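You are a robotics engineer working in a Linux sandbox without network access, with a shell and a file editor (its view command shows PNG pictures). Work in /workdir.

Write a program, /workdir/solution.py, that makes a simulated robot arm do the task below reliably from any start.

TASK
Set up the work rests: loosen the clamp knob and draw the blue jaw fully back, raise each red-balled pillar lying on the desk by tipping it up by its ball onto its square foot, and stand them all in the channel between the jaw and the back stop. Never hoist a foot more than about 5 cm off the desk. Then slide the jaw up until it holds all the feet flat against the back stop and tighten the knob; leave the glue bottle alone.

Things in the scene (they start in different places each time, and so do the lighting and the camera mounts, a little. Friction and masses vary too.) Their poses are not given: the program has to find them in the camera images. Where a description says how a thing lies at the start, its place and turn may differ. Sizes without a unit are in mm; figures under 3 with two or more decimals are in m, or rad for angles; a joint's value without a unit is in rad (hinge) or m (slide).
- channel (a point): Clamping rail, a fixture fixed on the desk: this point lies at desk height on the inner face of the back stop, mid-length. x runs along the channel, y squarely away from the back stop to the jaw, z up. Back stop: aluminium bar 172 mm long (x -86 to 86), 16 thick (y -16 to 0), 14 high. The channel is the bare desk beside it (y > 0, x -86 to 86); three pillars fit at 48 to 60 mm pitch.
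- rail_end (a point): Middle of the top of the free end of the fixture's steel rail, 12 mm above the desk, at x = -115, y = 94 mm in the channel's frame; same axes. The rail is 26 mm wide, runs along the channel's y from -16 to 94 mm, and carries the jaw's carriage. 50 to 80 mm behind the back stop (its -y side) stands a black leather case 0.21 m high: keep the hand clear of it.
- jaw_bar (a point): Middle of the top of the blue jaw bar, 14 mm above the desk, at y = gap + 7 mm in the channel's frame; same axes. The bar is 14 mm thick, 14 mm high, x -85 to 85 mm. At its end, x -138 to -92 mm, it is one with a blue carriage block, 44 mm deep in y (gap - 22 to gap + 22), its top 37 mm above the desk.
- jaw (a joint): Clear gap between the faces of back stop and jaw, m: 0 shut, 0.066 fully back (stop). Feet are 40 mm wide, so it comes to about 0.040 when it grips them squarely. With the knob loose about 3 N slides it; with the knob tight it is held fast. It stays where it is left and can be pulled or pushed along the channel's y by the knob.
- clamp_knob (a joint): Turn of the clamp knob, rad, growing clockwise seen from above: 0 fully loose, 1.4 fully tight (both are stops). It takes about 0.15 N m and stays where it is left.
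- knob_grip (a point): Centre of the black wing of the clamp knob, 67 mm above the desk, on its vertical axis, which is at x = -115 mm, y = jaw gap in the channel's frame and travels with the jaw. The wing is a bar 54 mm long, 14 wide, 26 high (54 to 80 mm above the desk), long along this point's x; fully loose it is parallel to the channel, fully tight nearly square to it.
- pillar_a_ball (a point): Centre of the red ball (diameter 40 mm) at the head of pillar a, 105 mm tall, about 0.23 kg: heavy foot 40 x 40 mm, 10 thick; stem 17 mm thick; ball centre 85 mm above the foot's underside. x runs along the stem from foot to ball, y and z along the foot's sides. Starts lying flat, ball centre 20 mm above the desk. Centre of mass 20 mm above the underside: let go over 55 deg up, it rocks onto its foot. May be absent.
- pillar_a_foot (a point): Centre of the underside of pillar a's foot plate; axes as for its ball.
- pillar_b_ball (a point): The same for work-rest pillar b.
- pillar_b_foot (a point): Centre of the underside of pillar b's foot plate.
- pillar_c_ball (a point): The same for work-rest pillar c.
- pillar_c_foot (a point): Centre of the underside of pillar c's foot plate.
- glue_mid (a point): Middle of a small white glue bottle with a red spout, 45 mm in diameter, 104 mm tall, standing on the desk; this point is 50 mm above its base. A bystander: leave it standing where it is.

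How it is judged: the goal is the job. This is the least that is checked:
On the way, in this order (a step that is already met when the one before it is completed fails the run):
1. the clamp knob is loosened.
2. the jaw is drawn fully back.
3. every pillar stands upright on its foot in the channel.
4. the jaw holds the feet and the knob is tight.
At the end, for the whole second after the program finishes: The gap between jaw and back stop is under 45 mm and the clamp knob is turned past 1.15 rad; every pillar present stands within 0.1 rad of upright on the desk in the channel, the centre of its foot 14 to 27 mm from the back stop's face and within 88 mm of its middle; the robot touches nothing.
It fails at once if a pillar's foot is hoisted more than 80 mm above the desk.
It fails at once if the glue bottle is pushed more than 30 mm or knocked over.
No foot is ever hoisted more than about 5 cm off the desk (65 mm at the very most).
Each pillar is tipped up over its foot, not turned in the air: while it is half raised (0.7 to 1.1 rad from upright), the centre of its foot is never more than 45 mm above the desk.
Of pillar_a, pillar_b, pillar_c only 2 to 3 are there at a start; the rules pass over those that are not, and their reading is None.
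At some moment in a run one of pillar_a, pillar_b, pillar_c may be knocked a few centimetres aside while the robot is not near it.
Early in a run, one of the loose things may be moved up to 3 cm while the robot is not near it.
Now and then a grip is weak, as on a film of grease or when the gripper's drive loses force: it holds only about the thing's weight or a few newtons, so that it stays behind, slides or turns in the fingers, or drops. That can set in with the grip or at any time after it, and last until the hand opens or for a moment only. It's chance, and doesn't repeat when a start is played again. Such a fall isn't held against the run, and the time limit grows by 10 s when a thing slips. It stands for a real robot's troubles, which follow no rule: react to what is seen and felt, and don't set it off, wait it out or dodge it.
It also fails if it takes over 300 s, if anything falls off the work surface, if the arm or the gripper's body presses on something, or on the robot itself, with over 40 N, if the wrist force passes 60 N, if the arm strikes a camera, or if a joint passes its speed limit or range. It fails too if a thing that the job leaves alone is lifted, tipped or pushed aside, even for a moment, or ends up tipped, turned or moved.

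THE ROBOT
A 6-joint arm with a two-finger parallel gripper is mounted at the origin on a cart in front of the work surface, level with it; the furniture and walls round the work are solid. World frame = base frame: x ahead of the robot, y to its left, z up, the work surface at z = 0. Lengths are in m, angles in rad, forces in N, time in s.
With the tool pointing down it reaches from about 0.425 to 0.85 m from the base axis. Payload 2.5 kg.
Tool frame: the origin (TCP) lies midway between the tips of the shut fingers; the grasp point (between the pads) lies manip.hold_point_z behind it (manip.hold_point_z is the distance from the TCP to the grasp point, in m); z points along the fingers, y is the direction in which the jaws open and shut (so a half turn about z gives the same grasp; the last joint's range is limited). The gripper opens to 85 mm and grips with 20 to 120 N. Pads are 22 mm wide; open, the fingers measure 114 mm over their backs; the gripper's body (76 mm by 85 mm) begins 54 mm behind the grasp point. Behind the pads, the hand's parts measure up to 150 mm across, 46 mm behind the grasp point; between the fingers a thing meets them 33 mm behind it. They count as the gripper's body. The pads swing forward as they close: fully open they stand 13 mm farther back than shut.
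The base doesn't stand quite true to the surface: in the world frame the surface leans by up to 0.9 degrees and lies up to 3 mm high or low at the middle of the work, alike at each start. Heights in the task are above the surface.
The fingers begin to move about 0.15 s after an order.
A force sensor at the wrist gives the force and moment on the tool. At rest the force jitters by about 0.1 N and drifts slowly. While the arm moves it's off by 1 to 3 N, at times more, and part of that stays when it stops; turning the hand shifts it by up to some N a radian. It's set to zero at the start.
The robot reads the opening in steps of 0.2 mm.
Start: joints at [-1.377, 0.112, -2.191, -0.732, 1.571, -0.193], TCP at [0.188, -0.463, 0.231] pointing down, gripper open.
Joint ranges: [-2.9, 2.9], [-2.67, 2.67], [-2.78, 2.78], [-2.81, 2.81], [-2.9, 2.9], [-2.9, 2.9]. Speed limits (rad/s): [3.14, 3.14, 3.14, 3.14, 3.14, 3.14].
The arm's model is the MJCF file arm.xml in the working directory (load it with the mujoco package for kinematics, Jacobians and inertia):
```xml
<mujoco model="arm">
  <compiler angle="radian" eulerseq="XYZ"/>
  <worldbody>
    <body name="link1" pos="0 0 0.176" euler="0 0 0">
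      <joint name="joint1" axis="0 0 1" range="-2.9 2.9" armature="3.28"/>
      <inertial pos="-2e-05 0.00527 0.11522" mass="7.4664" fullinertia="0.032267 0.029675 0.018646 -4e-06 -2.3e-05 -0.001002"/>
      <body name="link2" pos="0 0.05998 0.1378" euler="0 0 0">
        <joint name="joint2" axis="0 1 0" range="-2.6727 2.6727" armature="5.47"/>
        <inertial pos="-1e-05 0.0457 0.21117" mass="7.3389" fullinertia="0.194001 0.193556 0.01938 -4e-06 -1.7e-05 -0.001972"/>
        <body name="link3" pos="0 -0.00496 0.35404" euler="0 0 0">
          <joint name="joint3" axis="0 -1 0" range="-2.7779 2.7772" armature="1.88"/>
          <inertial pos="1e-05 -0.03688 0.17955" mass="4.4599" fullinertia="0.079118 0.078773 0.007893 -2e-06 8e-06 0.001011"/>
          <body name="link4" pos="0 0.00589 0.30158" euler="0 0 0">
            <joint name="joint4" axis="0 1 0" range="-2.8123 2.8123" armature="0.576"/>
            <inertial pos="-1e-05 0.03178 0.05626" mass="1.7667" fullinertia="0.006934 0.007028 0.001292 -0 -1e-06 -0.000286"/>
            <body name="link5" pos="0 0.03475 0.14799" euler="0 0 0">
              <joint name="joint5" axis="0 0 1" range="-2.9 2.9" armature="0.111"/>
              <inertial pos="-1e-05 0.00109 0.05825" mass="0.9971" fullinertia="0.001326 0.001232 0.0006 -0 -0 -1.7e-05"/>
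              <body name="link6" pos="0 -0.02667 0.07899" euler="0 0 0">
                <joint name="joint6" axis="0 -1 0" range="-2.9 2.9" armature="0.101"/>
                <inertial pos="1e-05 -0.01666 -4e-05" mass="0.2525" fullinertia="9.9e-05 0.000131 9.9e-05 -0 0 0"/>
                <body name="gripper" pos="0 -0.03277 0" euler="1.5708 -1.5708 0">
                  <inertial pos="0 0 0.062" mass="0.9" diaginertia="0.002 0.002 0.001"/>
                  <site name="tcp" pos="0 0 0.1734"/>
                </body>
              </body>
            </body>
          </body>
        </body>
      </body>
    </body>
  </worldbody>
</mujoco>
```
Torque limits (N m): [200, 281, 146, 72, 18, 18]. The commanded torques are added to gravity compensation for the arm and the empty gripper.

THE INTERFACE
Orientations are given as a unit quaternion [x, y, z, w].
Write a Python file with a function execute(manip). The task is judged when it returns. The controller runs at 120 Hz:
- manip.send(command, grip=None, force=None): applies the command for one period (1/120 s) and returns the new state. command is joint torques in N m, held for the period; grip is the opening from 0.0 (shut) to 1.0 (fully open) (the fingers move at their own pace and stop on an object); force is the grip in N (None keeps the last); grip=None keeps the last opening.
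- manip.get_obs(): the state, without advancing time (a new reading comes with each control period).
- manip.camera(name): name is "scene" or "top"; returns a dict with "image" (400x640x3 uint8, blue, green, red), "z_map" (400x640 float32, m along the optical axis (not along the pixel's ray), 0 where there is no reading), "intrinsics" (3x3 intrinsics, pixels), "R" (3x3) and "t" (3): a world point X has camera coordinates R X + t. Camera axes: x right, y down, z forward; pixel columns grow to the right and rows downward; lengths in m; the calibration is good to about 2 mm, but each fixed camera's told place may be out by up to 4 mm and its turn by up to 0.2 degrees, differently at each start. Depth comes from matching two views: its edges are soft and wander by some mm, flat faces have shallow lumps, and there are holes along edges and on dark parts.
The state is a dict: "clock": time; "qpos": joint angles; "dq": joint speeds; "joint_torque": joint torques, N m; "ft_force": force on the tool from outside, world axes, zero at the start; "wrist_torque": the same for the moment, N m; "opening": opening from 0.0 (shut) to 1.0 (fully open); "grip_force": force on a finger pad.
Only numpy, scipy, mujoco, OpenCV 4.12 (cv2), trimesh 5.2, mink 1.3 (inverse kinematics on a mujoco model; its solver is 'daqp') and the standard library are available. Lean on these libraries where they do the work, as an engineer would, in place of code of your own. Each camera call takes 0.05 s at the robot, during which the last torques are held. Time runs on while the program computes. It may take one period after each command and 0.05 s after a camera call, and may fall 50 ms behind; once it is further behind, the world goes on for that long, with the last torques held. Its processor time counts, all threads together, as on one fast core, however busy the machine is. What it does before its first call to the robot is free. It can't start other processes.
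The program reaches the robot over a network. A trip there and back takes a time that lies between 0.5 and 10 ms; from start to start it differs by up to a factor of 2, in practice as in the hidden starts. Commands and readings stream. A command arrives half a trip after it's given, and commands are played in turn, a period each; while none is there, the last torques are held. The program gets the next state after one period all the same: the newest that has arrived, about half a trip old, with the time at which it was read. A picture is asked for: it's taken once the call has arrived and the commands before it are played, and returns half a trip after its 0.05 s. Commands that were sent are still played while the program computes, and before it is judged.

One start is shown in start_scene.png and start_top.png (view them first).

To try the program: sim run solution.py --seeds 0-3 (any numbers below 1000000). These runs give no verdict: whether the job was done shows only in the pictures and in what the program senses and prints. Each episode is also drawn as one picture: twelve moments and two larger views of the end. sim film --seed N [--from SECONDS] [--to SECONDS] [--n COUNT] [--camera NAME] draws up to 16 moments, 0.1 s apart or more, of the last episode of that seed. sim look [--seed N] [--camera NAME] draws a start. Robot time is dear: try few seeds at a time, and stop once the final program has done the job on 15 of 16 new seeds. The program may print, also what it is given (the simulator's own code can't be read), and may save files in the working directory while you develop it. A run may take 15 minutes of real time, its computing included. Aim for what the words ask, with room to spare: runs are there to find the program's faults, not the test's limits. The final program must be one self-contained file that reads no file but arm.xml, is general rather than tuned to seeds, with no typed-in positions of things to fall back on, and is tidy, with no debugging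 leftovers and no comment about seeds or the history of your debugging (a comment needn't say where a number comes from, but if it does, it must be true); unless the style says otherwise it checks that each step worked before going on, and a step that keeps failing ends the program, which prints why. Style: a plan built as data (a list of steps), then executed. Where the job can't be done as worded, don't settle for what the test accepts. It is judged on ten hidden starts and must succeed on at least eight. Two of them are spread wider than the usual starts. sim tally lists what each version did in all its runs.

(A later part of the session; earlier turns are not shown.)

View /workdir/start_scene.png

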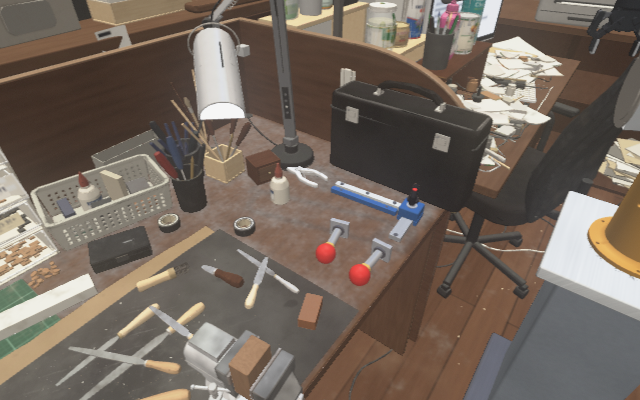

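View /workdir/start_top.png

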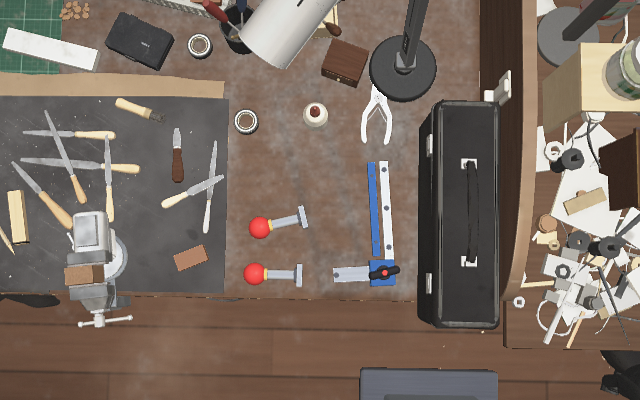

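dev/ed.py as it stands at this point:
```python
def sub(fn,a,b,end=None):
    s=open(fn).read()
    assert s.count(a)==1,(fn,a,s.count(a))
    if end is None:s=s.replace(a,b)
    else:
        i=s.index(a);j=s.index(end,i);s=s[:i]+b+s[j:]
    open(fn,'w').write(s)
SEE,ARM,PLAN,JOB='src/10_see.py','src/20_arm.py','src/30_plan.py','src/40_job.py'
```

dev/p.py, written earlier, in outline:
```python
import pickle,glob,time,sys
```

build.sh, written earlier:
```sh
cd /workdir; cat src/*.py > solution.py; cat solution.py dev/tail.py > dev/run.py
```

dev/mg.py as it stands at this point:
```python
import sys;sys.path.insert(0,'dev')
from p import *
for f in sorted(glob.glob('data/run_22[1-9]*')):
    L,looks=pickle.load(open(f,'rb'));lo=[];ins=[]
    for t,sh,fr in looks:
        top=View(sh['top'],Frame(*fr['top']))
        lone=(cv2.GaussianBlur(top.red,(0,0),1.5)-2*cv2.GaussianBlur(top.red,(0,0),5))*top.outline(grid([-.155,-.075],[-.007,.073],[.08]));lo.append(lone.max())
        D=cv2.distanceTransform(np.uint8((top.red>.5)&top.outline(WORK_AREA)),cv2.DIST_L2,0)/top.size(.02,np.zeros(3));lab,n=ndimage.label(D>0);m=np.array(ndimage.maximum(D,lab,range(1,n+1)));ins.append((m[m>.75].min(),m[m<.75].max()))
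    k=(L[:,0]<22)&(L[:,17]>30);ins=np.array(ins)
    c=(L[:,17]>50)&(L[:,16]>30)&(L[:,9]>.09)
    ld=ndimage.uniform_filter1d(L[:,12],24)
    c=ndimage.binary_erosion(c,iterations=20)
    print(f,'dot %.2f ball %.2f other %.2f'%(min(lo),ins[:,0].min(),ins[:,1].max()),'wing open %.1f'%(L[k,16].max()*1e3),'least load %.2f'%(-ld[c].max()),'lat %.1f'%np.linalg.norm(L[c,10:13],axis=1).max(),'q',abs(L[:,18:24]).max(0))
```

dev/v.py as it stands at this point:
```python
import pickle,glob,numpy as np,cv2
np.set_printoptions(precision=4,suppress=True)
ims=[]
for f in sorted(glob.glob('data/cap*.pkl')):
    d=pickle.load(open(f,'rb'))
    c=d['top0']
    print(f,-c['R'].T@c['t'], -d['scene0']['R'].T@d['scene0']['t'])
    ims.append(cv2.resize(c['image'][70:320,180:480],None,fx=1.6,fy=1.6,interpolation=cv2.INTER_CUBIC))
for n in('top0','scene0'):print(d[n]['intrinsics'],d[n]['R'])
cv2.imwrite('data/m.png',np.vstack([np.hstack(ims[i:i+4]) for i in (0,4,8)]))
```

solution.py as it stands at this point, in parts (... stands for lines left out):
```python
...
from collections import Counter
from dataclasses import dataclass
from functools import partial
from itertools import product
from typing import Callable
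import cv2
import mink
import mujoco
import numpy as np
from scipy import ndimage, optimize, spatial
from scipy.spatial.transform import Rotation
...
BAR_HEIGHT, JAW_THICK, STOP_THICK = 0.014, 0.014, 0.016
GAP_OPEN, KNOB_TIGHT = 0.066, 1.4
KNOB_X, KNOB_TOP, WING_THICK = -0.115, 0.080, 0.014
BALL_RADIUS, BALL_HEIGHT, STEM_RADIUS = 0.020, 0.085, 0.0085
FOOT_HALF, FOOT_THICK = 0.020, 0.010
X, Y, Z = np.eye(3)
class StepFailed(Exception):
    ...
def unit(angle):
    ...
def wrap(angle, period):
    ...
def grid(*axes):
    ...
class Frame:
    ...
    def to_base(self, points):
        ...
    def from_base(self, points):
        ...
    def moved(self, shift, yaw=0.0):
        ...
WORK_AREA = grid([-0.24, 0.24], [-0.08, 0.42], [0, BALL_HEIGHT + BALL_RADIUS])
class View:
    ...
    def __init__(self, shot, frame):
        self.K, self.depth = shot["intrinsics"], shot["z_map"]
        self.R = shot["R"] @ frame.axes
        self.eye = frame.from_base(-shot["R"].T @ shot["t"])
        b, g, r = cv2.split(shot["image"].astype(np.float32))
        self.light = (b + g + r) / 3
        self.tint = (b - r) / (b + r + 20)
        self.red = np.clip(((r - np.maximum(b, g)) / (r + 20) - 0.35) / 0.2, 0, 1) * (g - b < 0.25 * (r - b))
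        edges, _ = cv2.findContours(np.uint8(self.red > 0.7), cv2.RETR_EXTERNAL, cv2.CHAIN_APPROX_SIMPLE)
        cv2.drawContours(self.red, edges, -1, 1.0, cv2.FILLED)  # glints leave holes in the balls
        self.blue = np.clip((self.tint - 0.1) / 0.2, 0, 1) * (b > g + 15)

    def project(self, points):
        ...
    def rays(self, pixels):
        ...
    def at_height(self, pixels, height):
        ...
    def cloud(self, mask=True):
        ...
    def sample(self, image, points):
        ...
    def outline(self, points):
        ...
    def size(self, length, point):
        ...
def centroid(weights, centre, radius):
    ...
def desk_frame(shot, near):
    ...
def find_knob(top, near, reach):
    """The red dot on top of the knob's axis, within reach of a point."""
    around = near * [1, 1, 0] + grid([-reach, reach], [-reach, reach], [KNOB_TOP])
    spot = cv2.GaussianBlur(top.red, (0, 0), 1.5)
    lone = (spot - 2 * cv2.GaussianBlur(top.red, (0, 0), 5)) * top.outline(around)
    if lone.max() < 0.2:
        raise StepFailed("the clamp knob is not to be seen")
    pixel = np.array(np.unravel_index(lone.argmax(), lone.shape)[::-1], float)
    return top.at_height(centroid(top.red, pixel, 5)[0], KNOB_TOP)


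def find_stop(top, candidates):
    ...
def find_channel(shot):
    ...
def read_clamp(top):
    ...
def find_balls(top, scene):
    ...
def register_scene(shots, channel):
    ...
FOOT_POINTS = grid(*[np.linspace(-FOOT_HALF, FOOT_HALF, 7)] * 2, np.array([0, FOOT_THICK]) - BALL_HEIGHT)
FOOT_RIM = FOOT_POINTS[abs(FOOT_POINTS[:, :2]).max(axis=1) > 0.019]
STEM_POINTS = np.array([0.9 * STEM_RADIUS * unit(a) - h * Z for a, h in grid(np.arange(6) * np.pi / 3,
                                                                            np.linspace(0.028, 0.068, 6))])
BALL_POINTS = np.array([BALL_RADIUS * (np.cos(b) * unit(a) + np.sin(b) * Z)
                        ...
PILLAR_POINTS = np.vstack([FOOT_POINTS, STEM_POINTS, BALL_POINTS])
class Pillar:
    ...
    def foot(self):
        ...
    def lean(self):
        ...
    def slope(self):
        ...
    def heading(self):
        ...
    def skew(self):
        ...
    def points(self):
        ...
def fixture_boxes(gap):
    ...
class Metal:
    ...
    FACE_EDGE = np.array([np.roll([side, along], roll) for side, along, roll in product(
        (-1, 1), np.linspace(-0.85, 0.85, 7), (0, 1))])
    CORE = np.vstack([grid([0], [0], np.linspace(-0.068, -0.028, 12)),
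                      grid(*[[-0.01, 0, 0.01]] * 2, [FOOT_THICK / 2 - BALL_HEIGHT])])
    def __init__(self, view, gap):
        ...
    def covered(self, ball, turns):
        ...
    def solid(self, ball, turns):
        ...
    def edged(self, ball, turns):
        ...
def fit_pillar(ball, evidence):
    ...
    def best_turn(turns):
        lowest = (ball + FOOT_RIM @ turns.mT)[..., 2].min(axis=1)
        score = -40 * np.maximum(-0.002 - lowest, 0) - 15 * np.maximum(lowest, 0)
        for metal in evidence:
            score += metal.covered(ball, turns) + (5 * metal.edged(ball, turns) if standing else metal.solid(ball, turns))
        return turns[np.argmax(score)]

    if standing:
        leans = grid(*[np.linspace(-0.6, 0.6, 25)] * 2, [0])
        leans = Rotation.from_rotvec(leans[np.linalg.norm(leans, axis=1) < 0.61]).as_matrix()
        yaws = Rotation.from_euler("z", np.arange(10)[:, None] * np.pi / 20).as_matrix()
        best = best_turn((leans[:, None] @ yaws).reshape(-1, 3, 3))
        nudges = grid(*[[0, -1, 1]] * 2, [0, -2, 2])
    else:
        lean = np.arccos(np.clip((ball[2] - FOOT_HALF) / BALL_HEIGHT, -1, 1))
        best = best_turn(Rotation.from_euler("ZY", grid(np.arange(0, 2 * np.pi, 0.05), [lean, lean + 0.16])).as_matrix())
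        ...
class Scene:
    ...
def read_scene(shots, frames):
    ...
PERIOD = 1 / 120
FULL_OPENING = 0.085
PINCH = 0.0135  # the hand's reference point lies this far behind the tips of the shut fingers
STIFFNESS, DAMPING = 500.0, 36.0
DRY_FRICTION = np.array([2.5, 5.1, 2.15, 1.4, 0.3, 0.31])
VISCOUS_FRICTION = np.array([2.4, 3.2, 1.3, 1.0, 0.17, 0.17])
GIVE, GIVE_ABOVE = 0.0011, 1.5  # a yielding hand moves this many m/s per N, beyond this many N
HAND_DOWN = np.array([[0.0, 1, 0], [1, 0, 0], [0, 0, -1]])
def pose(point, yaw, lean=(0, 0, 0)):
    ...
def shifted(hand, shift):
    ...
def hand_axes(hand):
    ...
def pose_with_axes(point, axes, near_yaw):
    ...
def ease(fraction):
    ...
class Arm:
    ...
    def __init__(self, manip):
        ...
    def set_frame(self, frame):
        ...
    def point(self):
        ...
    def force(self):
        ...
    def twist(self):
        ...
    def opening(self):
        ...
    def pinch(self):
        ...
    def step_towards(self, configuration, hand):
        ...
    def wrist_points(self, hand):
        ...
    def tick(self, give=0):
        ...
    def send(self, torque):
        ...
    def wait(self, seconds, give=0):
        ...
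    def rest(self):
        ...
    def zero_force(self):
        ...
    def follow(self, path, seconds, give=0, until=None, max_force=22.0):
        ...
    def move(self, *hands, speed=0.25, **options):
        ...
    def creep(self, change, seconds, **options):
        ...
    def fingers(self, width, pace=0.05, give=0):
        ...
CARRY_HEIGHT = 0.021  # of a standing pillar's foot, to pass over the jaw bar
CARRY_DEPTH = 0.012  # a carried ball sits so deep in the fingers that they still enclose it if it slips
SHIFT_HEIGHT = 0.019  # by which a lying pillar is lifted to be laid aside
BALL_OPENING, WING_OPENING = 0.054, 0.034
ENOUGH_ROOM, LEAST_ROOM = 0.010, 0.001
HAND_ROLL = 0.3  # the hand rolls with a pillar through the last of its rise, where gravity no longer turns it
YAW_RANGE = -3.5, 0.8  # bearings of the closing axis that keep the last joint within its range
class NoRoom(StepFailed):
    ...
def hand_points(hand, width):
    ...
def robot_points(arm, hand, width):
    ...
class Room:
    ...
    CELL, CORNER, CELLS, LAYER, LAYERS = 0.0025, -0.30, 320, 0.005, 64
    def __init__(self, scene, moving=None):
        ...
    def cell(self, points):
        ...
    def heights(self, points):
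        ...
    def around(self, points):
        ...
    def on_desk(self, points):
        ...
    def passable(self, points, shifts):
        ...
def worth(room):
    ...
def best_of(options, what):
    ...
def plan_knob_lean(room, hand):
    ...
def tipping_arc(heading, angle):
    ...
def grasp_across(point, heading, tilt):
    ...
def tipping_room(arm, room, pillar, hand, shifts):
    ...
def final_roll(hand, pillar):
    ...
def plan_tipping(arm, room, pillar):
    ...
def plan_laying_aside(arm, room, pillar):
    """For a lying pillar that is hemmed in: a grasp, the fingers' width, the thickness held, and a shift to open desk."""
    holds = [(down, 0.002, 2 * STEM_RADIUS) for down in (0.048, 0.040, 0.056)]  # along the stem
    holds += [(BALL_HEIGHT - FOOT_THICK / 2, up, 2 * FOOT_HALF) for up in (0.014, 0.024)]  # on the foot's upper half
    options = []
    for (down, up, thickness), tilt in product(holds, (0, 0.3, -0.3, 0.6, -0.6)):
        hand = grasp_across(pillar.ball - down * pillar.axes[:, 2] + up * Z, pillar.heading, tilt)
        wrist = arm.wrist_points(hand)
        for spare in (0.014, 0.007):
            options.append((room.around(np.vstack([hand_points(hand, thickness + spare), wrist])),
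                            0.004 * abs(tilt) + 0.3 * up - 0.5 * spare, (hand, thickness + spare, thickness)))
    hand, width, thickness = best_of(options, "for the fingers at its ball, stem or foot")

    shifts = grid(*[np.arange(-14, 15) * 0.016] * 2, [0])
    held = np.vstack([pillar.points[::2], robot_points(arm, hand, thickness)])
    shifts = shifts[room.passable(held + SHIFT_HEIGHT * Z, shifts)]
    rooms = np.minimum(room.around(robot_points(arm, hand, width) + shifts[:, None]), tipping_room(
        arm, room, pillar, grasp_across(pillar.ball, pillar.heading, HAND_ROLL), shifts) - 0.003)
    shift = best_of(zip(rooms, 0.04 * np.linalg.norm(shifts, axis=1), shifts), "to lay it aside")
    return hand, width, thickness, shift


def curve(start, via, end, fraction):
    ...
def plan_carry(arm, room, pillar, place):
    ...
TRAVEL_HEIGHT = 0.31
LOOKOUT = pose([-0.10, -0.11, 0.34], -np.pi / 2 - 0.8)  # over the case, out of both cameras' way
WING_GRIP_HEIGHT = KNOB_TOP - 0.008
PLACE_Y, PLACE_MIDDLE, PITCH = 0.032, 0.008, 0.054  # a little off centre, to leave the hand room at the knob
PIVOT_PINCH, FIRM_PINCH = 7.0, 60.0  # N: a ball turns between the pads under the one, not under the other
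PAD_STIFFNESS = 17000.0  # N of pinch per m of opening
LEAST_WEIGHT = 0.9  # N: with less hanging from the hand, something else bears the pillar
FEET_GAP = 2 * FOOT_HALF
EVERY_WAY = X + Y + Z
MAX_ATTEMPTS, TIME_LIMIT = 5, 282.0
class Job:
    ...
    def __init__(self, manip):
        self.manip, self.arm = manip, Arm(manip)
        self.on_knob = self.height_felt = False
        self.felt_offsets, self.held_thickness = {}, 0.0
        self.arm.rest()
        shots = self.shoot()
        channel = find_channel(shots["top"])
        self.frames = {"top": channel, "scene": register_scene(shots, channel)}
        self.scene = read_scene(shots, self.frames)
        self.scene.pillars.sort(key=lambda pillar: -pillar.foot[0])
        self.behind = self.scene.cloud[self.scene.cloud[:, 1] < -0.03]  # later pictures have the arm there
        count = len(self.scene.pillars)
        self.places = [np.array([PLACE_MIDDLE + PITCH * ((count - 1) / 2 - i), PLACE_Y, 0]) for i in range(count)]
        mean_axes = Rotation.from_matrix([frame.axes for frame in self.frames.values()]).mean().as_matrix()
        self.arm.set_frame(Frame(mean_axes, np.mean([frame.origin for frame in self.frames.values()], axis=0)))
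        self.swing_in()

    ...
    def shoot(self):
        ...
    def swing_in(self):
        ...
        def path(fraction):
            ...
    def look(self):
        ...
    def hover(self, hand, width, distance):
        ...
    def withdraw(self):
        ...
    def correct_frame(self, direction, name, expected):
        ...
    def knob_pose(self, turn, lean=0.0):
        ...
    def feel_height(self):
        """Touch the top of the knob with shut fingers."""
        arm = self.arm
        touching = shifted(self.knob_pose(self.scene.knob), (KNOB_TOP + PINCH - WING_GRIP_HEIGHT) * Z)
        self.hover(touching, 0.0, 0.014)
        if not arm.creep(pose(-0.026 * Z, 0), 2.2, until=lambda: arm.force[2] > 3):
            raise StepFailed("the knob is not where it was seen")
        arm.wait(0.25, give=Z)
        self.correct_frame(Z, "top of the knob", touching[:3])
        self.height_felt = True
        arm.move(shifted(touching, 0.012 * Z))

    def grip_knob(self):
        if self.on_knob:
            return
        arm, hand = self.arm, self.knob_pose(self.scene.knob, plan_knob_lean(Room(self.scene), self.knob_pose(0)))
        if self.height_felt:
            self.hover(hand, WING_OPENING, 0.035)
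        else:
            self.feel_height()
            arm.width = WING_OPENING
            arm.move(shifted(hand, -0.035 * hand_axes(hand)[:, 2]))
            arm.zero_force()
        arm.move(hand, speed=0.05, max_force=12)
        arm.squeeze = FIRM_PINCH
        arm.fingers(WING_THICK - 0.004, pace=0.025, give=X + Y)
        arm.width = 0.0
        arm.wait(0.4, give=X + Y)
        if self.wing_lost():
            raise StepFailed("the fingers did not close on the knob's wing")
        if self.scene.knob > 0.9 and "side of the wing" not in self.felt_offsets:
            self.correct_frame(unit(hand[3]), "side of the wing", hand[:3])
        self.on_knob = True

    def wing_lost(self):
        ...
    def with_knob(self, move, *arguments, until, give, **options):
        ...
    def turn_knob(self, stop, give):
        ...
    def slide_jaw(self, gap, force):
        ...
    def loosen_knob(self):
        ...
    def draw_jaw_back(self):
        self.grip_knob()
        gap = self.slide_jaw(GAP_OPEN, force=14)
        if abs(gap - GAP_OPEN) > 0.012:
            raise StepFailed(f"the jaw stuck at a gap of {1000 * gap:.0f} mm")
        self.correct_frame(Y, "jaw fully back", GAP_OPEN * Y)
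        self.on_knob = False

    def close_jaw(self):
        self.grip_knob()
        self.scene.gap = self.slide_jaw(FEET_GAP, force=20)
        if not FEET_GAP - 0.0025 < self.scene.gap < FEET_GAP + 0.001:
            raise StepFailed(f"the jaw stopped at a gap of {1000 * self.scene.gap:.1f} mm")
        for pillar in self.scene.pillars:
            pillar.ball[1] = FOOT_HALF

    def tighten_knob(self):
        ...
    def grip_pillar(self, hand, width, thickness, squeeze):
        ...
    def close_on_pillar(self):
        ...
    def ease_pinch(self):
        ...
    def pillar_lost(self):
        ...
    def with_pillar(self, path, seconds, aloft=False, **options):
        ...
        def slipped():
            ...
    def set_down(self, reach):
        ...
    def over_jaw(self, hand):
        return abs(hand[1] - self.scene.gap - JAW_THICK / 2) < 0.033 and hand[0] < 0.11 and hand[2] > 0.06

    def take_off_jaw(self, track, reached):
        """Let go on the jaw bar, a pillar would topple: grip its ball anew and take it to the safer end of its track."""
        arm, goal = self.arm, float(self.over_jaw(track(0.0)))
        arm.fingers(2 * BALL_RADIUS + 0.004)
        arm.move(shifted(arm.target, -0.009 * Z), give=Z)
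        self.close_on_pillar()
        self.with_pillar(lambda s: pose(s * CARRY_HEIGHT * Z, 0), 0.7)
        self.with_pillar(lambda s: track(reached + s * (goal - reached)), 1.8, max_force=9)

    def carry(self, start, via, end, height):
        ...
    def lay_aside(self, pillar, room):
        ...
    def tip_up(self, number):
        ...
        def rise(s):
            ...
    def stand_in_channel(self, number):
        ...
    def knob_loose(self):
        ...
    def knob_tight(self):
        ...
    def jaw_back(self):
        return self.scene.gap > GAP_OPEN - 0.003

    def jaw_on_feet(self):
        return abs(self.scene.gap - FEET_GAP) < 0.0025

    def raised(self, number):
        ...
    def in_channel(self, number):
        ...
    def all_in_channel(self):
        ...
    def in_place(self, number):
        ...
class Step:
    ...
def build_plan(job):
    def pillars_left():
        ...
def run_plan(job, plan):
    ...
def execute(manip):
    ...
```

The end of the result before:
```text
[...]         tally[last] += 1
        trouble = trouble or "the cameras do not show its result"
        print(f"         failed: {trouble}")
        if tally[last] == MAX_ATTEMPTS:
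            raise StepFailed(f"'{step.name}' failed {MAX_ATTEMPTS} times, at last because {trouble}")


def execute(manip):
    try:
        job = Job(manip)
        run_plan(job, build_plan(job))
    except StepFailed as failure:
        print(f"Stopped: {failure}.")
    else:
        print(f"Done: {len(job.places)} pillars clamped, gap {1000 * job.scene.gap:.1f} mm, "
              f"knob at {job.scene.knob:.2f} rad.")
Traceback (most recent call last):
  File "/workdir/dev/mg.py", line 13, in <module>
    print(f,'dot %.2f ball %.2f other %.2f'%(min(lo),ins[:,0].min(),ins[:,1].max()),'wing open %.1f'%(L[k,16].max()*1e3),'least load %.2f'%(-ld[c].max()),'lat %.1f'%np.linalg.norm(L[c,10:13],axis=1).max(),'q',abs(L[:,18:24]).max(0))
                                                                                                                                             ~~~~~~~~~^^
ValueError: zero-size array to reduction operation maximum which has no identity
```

```bash
cd /workdir; cat > dev/e8.py <<'E'
from ed import *
sub(JOB,"self.on_knob = self.height_felt = False","self.on_knob = self.feet_felt = False")
sub(JOB,"        self.height_felt = True\n","")
sub(JOB,"if self.height_felt:",'if "top of the knob" in self.felt_offsets:')
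sub(JOB,"        gap = self.slide_jaw(GAP_OPEN","        self.feet_felt = False\n        gap = self.slide_jaw(GAP_OPEN")
sub(JOB,"        if not FEET_GAP - 0.0025 < self.scene.gap < FEET_GAP + 0.001:\n","        self.feet_felt = FEET_GAP - 0.0025 < self.scene.gap < FEET_GAP + 0.0012\n        if not self.feet_felt:\n")
sub(JOB,"return self.scene.gap > GAP_OPEN - 0.003",'return "jaw fully back" in self.felt_offsets and self.scene.gap > GAP_OPEN - 0.003')
sub(JOB,"return abs(self.scene.gap - FEET_GAP) < 0.0025","return self.feet_felt and abs(self.scene.gap - FEET_GAP) < 0.0025")
sub(JOB,"hand[2] > 0.06\n","hand[2] > 0.068\n")
sub(JOB,"shifted(arm.target, -0.009 * Z)","shifted(arm.target, -min(0.009, arm.target[2] - track(0.0)[2]) * Z)")
sub(JOB,"Let go on the jaw bar, a pillar would topple: grip its ball anew and take it to the safer end of its track.","A pillar let go on the jaw bar can topple: grip it anew and take it to the safer end of its track.")
sub(JOB,"        self.felt_offsets, self.held_thickness = {}, 0.0\n","        self.felt_offsets = {}  # by feature touched: a direction, and how far off the frame still is along it\n        self.held_thickness = 0.0\n")
sub(SEE,'''        best = best_turn(Rotation.from_euler("ZY", grid(np.arange(0, 2 * np.pi, 0.05), [lean, lean + 0.16])).as_matrix())''','''        bearings = grid(np.arange(0, 2 * np.pi, 0.05), [lean, lean + 0.16])
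        best = best_turn(Rotation.from_euler("ZY", bearings).as_matrix())''')
sub(SEE,'''            score += metal.covered(ball, turns) + (5 * metal.edged(ball, turns) if standing else metal.solid(ball, turns))''','''            score += metal.covered(ball, turns)
            score += 5 * metal.edged(ball, turns) if standing else metal.solid(ball, turns)''')
sub(PLAN,"For a lying pillar that is hemmed in: a grasp, the fingers' width, the thickness held, and a shift to open desk.","For a hemmed-in lying pillar: a grasp, the fingers' width, the thickness held, and a shift to open desk.")
sub('dev/mg.py',"L[k,16].max()*1e3","L[k,16].max(initial=0)*1e3");sub('dev/mg.py',"-ld[c].max()","-ld[c].max(initial=-9)");sub('dev/mg.py',"axis=1).max()","axis=1).max(initial=0)")
E
PYTHONPATH=dev python dev/e8.py; sh build.sh; awk 'length>120{print FILENAME": "FNR}' solution.py; python dev/mg.py; wc -l solution.py; grep -n "KNOB_TOP\b" solution.py | head -3; python - <<'E'
import re
s=open('/workdir/solution.py').read()
for n in set(re.findall(r'^(?:def |class )?([A-Za-z_]\w+)',s,re.M))|set(re.findall(r'def (\w+)',s))|set(re.findall(r'\b[A-Z][A-Z_]{3,}\b',s)):
    if len(re.findall(r'\b'+n+r'\b',s))<2:print(n,end=' ')
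E
```

```text
data/run_2211523.pkl dot 0.52 ball 0.90 other 0.25 wing open 13.4 least load 9.00 lat 0.0 q [1.4 1.  2.5 1.6 1.6 2.2]
data/run_2211875.pkl dot 0.39 ball 0.91 other 0.26 wing open 13.4 least load 9.00 lat 0.0 q [1.4 1.1 2.5 1.6 1.6 2.1]
data/run_2212015.pkl dot 0.34 ball 0.90 other 0.21 wing open 13.4 least load 9.00 lat 0.0 q [1.4 1.1 2.4 1.5 1.6 2. ]
data/run_2221389.pkl dot 0.52 ball 0.90 other 0.26 wing open 13.4 least load 9.00 lat 0.0 q [1.4 1.1 2.5 1.6 1.6 2. ]
data/run_2226789.pkl dot 0.52 ball 0.90 other 0.26 wing open 13.4 least load 9.00 lat 0.0 q [1.4 1.  2.5 1.6 1.6 2.2]
data/run_2227503.pkl dot 0.51 ball 0.90 other 0.26 wing open 13.9 least load 9.00 lat 0.0 q [1.4 1.  2.5 1.6 1.6 2.3]
data/run_2229965.pkl dot 0.50 ball 0.86 other 0.26 wing open 13.4 least load 9.00 lat 0.0 q [1.4 1.2 2.4 1.5 1.6 1.8]
data/run_2230071.pkl dot 0.50 ball 0.91 other 0.26 wing open 13.4 least load 9.00 lat 0.0 q [1.4 1.  2.5 1.6 1.6 2.1]
data/run_2230216.pkl dot 0.51 ball 0.91 other 0.26 wing open 13.4 least load 9.00 lat 0.0 q [1.4 1.1 2.5 1.6 1.6 2. ]
data/run_2230489.pkl dot 0.53 ball 0.91 other 0.26 wing open 13.4 least load 9.00 lat 0.0 q [1.4 1.1 2.5 1.6 1.6 2.1]
1162 solution.py
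25:KNOB_X, KNOB_TOP, WING_THICK = -0.115, 0.080, 0.014
143:    around = near * [1, 1, 0] + grid([-reach, reach], [-reach, reach], [KNOB_TOP])
149:    return top.at_height(centroid(top.red, pixel, 5)[0], KNOB_TOP)
CHAIN_APPROX_SIMPLE FILLED DIST_MASK_PRECISE RETR_EXTERNAL execute MORPH_OPEN INTER_LINEAR All MORPH_CLOSE
```

```bash
cd /workdir; sed -i 's/L\[:,16\]>30/L[:,16]>.03/' dev/mg.py; python dev/mg.py | cut -c1-100; cat > dev/d2.py <<'E'
import sys;sys.path.insert(0,'dev')
from p import *
ims=[]
for f in('data/run_2212015.pkl','data/run_2211875.pkl'):
  L,looks=pickle.load(open(f,'rb'))
  for t,sh,fr in(looks[0],looks[3],looks[-1]):
    top=View(sh['top'],Frame(*fr['top']));k=find_knob(top,np.array([KNOB_X,.033,0]),.04);u,v=top.project(k).round().astype(int)
    print(sh['top']['image'][v,u],cv2.GaussianBlur(top.red,(0,0),1.5)[v,u],top.red[v,u])
    ims.append(cv2.resize(sh['top']['image'][v-20:v+20,u-20:u+20],None,fx=6,fy=6,interpolation=0))
cv2.imwrite('data/m.png',np.hstack(ims))
for f in sorted(glob.glob('data/cap*.pkl')):
    sh=pickle.load(open(f,'rb'))['top0'];top=View(sh,find_channel(sh));u,v=top.project(find_knob(top,np.array([KNOB_X,.033,0]),.04)).round().astype(int);print(sh['image'][v,u],end=' ')
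E
python dev/d2.py
```

View /workdir/data/m.png

```text
data/run_2211523.pkl dot 0.52 ball 0.90 other 0.25 wing open 13.4 least load 2.22 lat 3.6 q [1.4 1. 
data/run_2211875.pkl dot 0.39 ball 0.91 other 0.26 wing open 13.4 least load 1.70 lat 3.1 q [1.4 1.1
data/run_2212015.pkl dot 0.34 ball 0.90 other 0.21 wing open 13.4 least load 1.46 lat 3.4 q [1.4 1.1
data/run_2221389.pkl dot 0.52 ball 0.90 other 0.26 wing open 13.4 least load 1.93 lat 3.1 q [1.4 1.1
data/run_2226789.pkl dot 0.52 ball 0.90 other 0.26 wing open 13.4 least load 1.66 lat 3.7 q [1.4 1. 
data/run_2227503.pkl dot 0.51 ball 0.90 other 0.26 wing open 13.9 least load 1.64 lat 3.9 q [1.4 1. 
data/run_2229965.pkl dot 0.50 ball 0.86 other 0.26 wing open 13.4 least load 1.77 lat 3.1 q [1.4 1.2
data/run_2230071.pkl dot 0.50 ball 0.91 other 0.26 wing open 13.4 least load 2.01 lat 3.7 q [1.4 1. 
data/run_2230216.pkl dot 0.51 ball 0.91 other 0.26 wing open 13.4 least load 1.58 lat 3.1 q [1.4 1.1
data/run_2230489.pkl dot 0.53 ball 0.91 other 0.26 wing open 13.4 least load 1.94 lat 3.4 q [1.4 1.1
[112 122 247] 0.5542568 0.590824
[108 116 247] 0.7286083 1.0
[109 119 247] 0.632499 0.64700377
[105 116 247] 0.84783494 1.0
[109 119 248] 0.64444315 0.65671635
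[107 117 249] 0.7614742 1.0
[ 90  95 245] [ 87  94 248] [112 122 247] [108 115 248] [ 82  88 241] [108 112 248] [116 123 248] [109 114 247] [105 116 247] [106 110 248] [ 99 102 244] [ 76  80 237]
```

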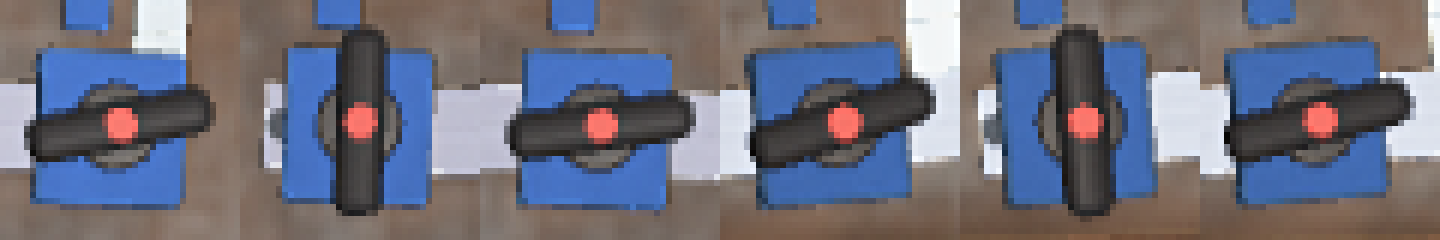

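```bash
cd /workdir; cat > dev/e9.py <<'E'
from ed import *
sub(SEE,"        self.red = np.clip(((r - np.maximum(b, g)) / (r + 20)","        self.redness = r - np.maximum(b, g)\n        self.red = np.clip((self.redness / (r + 20)")
sub(SEE,'''    spot = cv2.GaussianBlur(top.red, (0, 0), 1.5)
    lone = (spot - 2 * cv2.GaussianBlur(top.red, (0, 0), 5)) * top.outline(around)
    if lone.max() < 0.2:''','''    dot = np.clip((top.redness - 35) / 45, 0, 1)  # bright light pales it to pink
    lone = (cv2.GaussianBlur(dot, (0, 0), 1.5) - 2 * cv2.GaussianBlur(dot, (0, 0), 5)) * top.outline(around)
    if lone.max() < 0.15:''')
sub(SEE,"centroid(top.red, pixel, 5)[0]","centroid(dot, pixel, 5)[0]")
E
PYTHONPATH=dev python dev/e9.py; sh build.sh; cat > dev/lt.py <<'E'
import sys;sys.path.insert(0,'dev')
from p import *
def g(sh,k):return {n:dict(s,image=np.clip(s['image']*np.array(k),0,255).astype(np.uint8)) for n,s in sh.items()}
def vec(sc):return np.r_[sc.gap*1e3,sc.knob*57],np.array([np.r_[p.ball*1e3,np.degrees([p.lean,p.skew])] for p in sorted(sc.pillars,key=lambda p:p.ball[0])])
K=[(.7,)*3,(1.3,)*3,(.9,1,1.1),(1.1,1,.9),(1,1.07,1)]
for k in K:
    E=[]
    for f in sorted(glob.glob('data/run_22[23]*'))[1:]:
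        L,looks=pickle.load(open(f,'rb'))
        try:
            sh=g(looks[0][1],k);ch=find_channel(sh['top']);fr=dict(top=ch,scene=register_scene(sh,ch));fr0={n:Frame(*v) for n,v in looks[0][2].items()}
            for i in(0,3,5,-1):
                a,A=vec(read_scene(looks[i][1],fr0));b,B=vec(read_scene(g(looks[i][1],k),fr));d=abs(A-B);d[:,4]=abs(wrap(d[:,4],90))
                E.append(np.r_[np.linalg.norm(ch.origin-fr0['top'].origin)*1e3,abs(a-b),d.max(0)])
        except Exception as e:print(k,f,e)
    print(k,np.max(E,0))
E
python dev/lt.py
```

```text
(0.7, 0.7, 0.7) [0.2 0.3 0.6 0.3 0.3 0.3 0.6 1.4]
(1.3, 1.3, 1.3) [0.2 0.2 0.6 0.1 0.2 0.2 0.7 3.7]
(0.9, 1, 1.1) data/run_2230071.pkl the blue jaw is not to be seen
(0.9, 1, 1.1) [0.1 0.5 0.6 0.9 0.3 0.3 0.6 2.3]
(1.1, 1, 0.9) [42.5 10.6 21.7 92.1 64.1  0.4  1.  23.7]
(1, 1.07, 1) [0.1 0.1 0.6 0.2 0.2 0.3 0.7 3.1]
```

```bash
cd /workdir; cat > dev/e10.py <<'E'
from ed import *
sub(SEE,"np.clip((self.tint - 0.1) / 0.2, 0, 1) * (b > g + 15)","np.clip(((b - np.maximum(g, r)) / (b + 20) - 0.17) / 0.06, 0, 1) * (self.tint > 0.17)")
E
PYTHONPATH=dev python dev/e10.py; sh build.sh; sed -i 's/^K=\[/K=[(1,1,1),/' dev/lt.py; python dev/lt.py; python dev/p.py | grep yaw | awk 'NR%2' | cut -c1-120
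```

```text
(1, 1, 1) [0.1 0.1 0.  0.2 0.2 0.  0.3 1.5]
(0.7, 0.7, 0.7) [0.2 0.3 0.6 0.4 0.3 0.3 0.7 4. ]
(1.3, 1.3, 1.3) [0.2 0.3 0.6 0.2 0.2 0.2 0.7 3.7]
(0.9, 1, 1.1) [0.2 0.7 0.6 1.1 0.5 0.2 0.3 2.9]
(1.1, 1, 0.9) [0.2 0.3 0.6 1.1 0.9 0.3 1.  4.6]
(1, 1.07, 1) [0.1 0.1 0.6 0.2 0.2 0.3 0.7 3.7]
00 [516.2 177.7   6.4] [-6.8 -1.6 -5.4] yaw -6.9 [-0.5 -0.4] [-0.3 -0.7] gap 25.2 knob 1.41 case -68 t 0.20 0.13
01 [529.  205.4   1.1] [ 5.1 -5.6 -3.8] yaw 5.0 [-0.5 -0.6] [-0.6 -0.8] gap 13.6 knob 1.36 case -70 t 0.15 0.08
02 [539.3 198.8   6.9] [ 0.3  2.  -0.8] yaw -3.5 [-0.4 -0.5] [-0.5 -0.5] gap 7.4 knob 1.35 case -85 t 0.15 0.11
03 [535.4 179.6  -3.4] [ 0.5 -5.3  6.2] yaw -6.0 [-0.4 -0.7] [-0.4 -0.5] gap 21.2 knob 1.36 case -67 t 0.15 0.09
04 [520.9 238.8   1.1] [-4.5  2.1 -4.4] yaw -5.8 [-0.6 -0.9] [-0.6 -0.9] gap 20.6 knob 1.38 case -128 t 0.15 0.10
05 [526.2 166.7   2.8] [0.1 5.5 2.9] yaw 0.4 [-0.1 -0.3] [-0.6 -0.3] gap 8.2 knob 1.35 case -51 t 0.16 0.09
06 [538.4 177.6  -0.6] [-0.2 -0.2  1.3] yaw -3.9 [-0.6 -0.3] [-0.5 -0.5] gap 13.4 knob 1.39 case -66 t 0.14 0.10
07 [538.5 171.4   3.3] [ 4.7  2.1 -0.2] yaw -2.0 [-0.6 -0.3] [-0.6 -0.6] gap 29.8 knob 1.37 case -59 t 0.17 0.09
08 [522.  176.7   0.7] [ 1.3 -1.1  3.4] yaw 3.0 [-0.3 -0.4] [-0.6 -0.4] gap 27.0 knob 1.35 case -53 t 0.16 0.11
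09 [530.2 205.    3.3] [-6.3  1.4 -2.1] yaw 2.9 [-0.6 -0.5] [-0.6 -0.8] gap 23.6 knob 1.40 case -79 t 0.16 0.10
10 [526.6 176.6   7.4] [-1.   0.9 -4. ] yaw -5.1 [-0.4 -0.6] [-0.6 -0.5] gap 18.2 knob 1.33 case -66 t 0.15 0.09
11 [506.3 174.3   1.2] [1.9 1.9 1.5] yaw -6.5 [-0.1 -0.5] [-0.5 -0.5] gap 9.6 knob 1.41 case -64 t 0.15 0.08
```

```bash
cd /workdir; rm -f data/run_22[01]*; md5sum solution.py; sim run solution.py --seeds 200-203 | tee data/f1.txt
```

```text
9e7251cef92905f8a6768eb0b29d6c80  solution.py
seed 200: ran (87.31 s, 1.24 s of it while the program computed)
  peaks (forces smoothed over 0.04 s; joint_speed as a share of its limit): {'wrist_N': 20.37, 'joint_speed': 0.63}
  printed:
      3.9 s  loosen the knob
     14.4 s  draw the jaw back
     21.2 s  tip up pillar 1
     34.5 s  stand pillar 1 in the channel
     46.4 s  tip up pillar 2
     59.6 s  stand pillar 2 in the channel
     71.5 s  slide the jaw up to the feet
     79.7 s  tighten the knob
    Done: 2 pillars clamped, gap 40.2 mm, knob at 1.40 rad.
seed 201: ran (113.93 s, 1.81 s of it while the program computed)
  peaks (forces smoothed over 0.04 s; joint_speed as a share of its limit): {'wrist_N': 20.48, 'joint_speed': 0.62}
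  printed:
      3.8 s  loosen the knob
     14.0 s  draw the jaw back
     20.6 s  tip up pillar 1
             failed: there is no room for the fingers round the ball, so it was laid aside first
     32.5 s  tip up pillar 1
     44.4 s  stand pillar 1 in the channel
     56.2 s  tip up pillar 2
     69.5 s  stand pillar 2 in the channel
             failed: the pillar slipped in the fingers
     86.5 s  stand pillar 2 in the channel
     98.1 s  slide the jaw up to the feet
    106.3 s  tighten the knob
    Done: 2 pillars clamped, gap 40.3 mm, knob at 1.41 rad.
seed 202: ran (93.4 s, 1.44 s of it while the program computed)
  peaks (forces smoothed over 0.04 s; joint_speed as a share of its limit): {'wrist_N': 20.31, 'joint_speed': 0.62}
  printed:
      3.8 s  loosen the knob
     13.9 s  draw the jaw back
     20.8 s  tip up pillar 1
     35.5 s  stand pillar 1 in the channel
             failed: a pillar has moved since it was seen
     40.9 s  stand pillar 1 in the channel
     52.9 s  tip up pillar 2
     66.2 s  stand pillar 2 in the channel
     77.6 s  slide the jaw up to the feet
     85.8 s  tighten the knob
    Done: 2 pillars clamped, gap 40.8 mm, knob at 1.42 rad.
seed 203: ran (23.69 s, 0.25 s of it while the program computed)
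  peaks (forces smoothed over 0.04 s; joint_speed as a share of its limit): {'wrist_N': 15.43, 'joint_speed': 0.63}
  printed:
      3.8 s  loosen the knob
     14.3 s  draw the jaw back
    Stopped: 1 of the 2 pillars are to be seen.
seed 200 drawn, picture: /workdir/pics/film_33_200.png
seed 201 drawn, picture: /workdir/pics/film_33_201.png
seed 202 drawn, picture: /workdir/pics/film_33_202.png
seed 203 drawn, picture: /workdir/pics/film_33_203.png
4 run
```

View /workdir/pics/film_33_203.png

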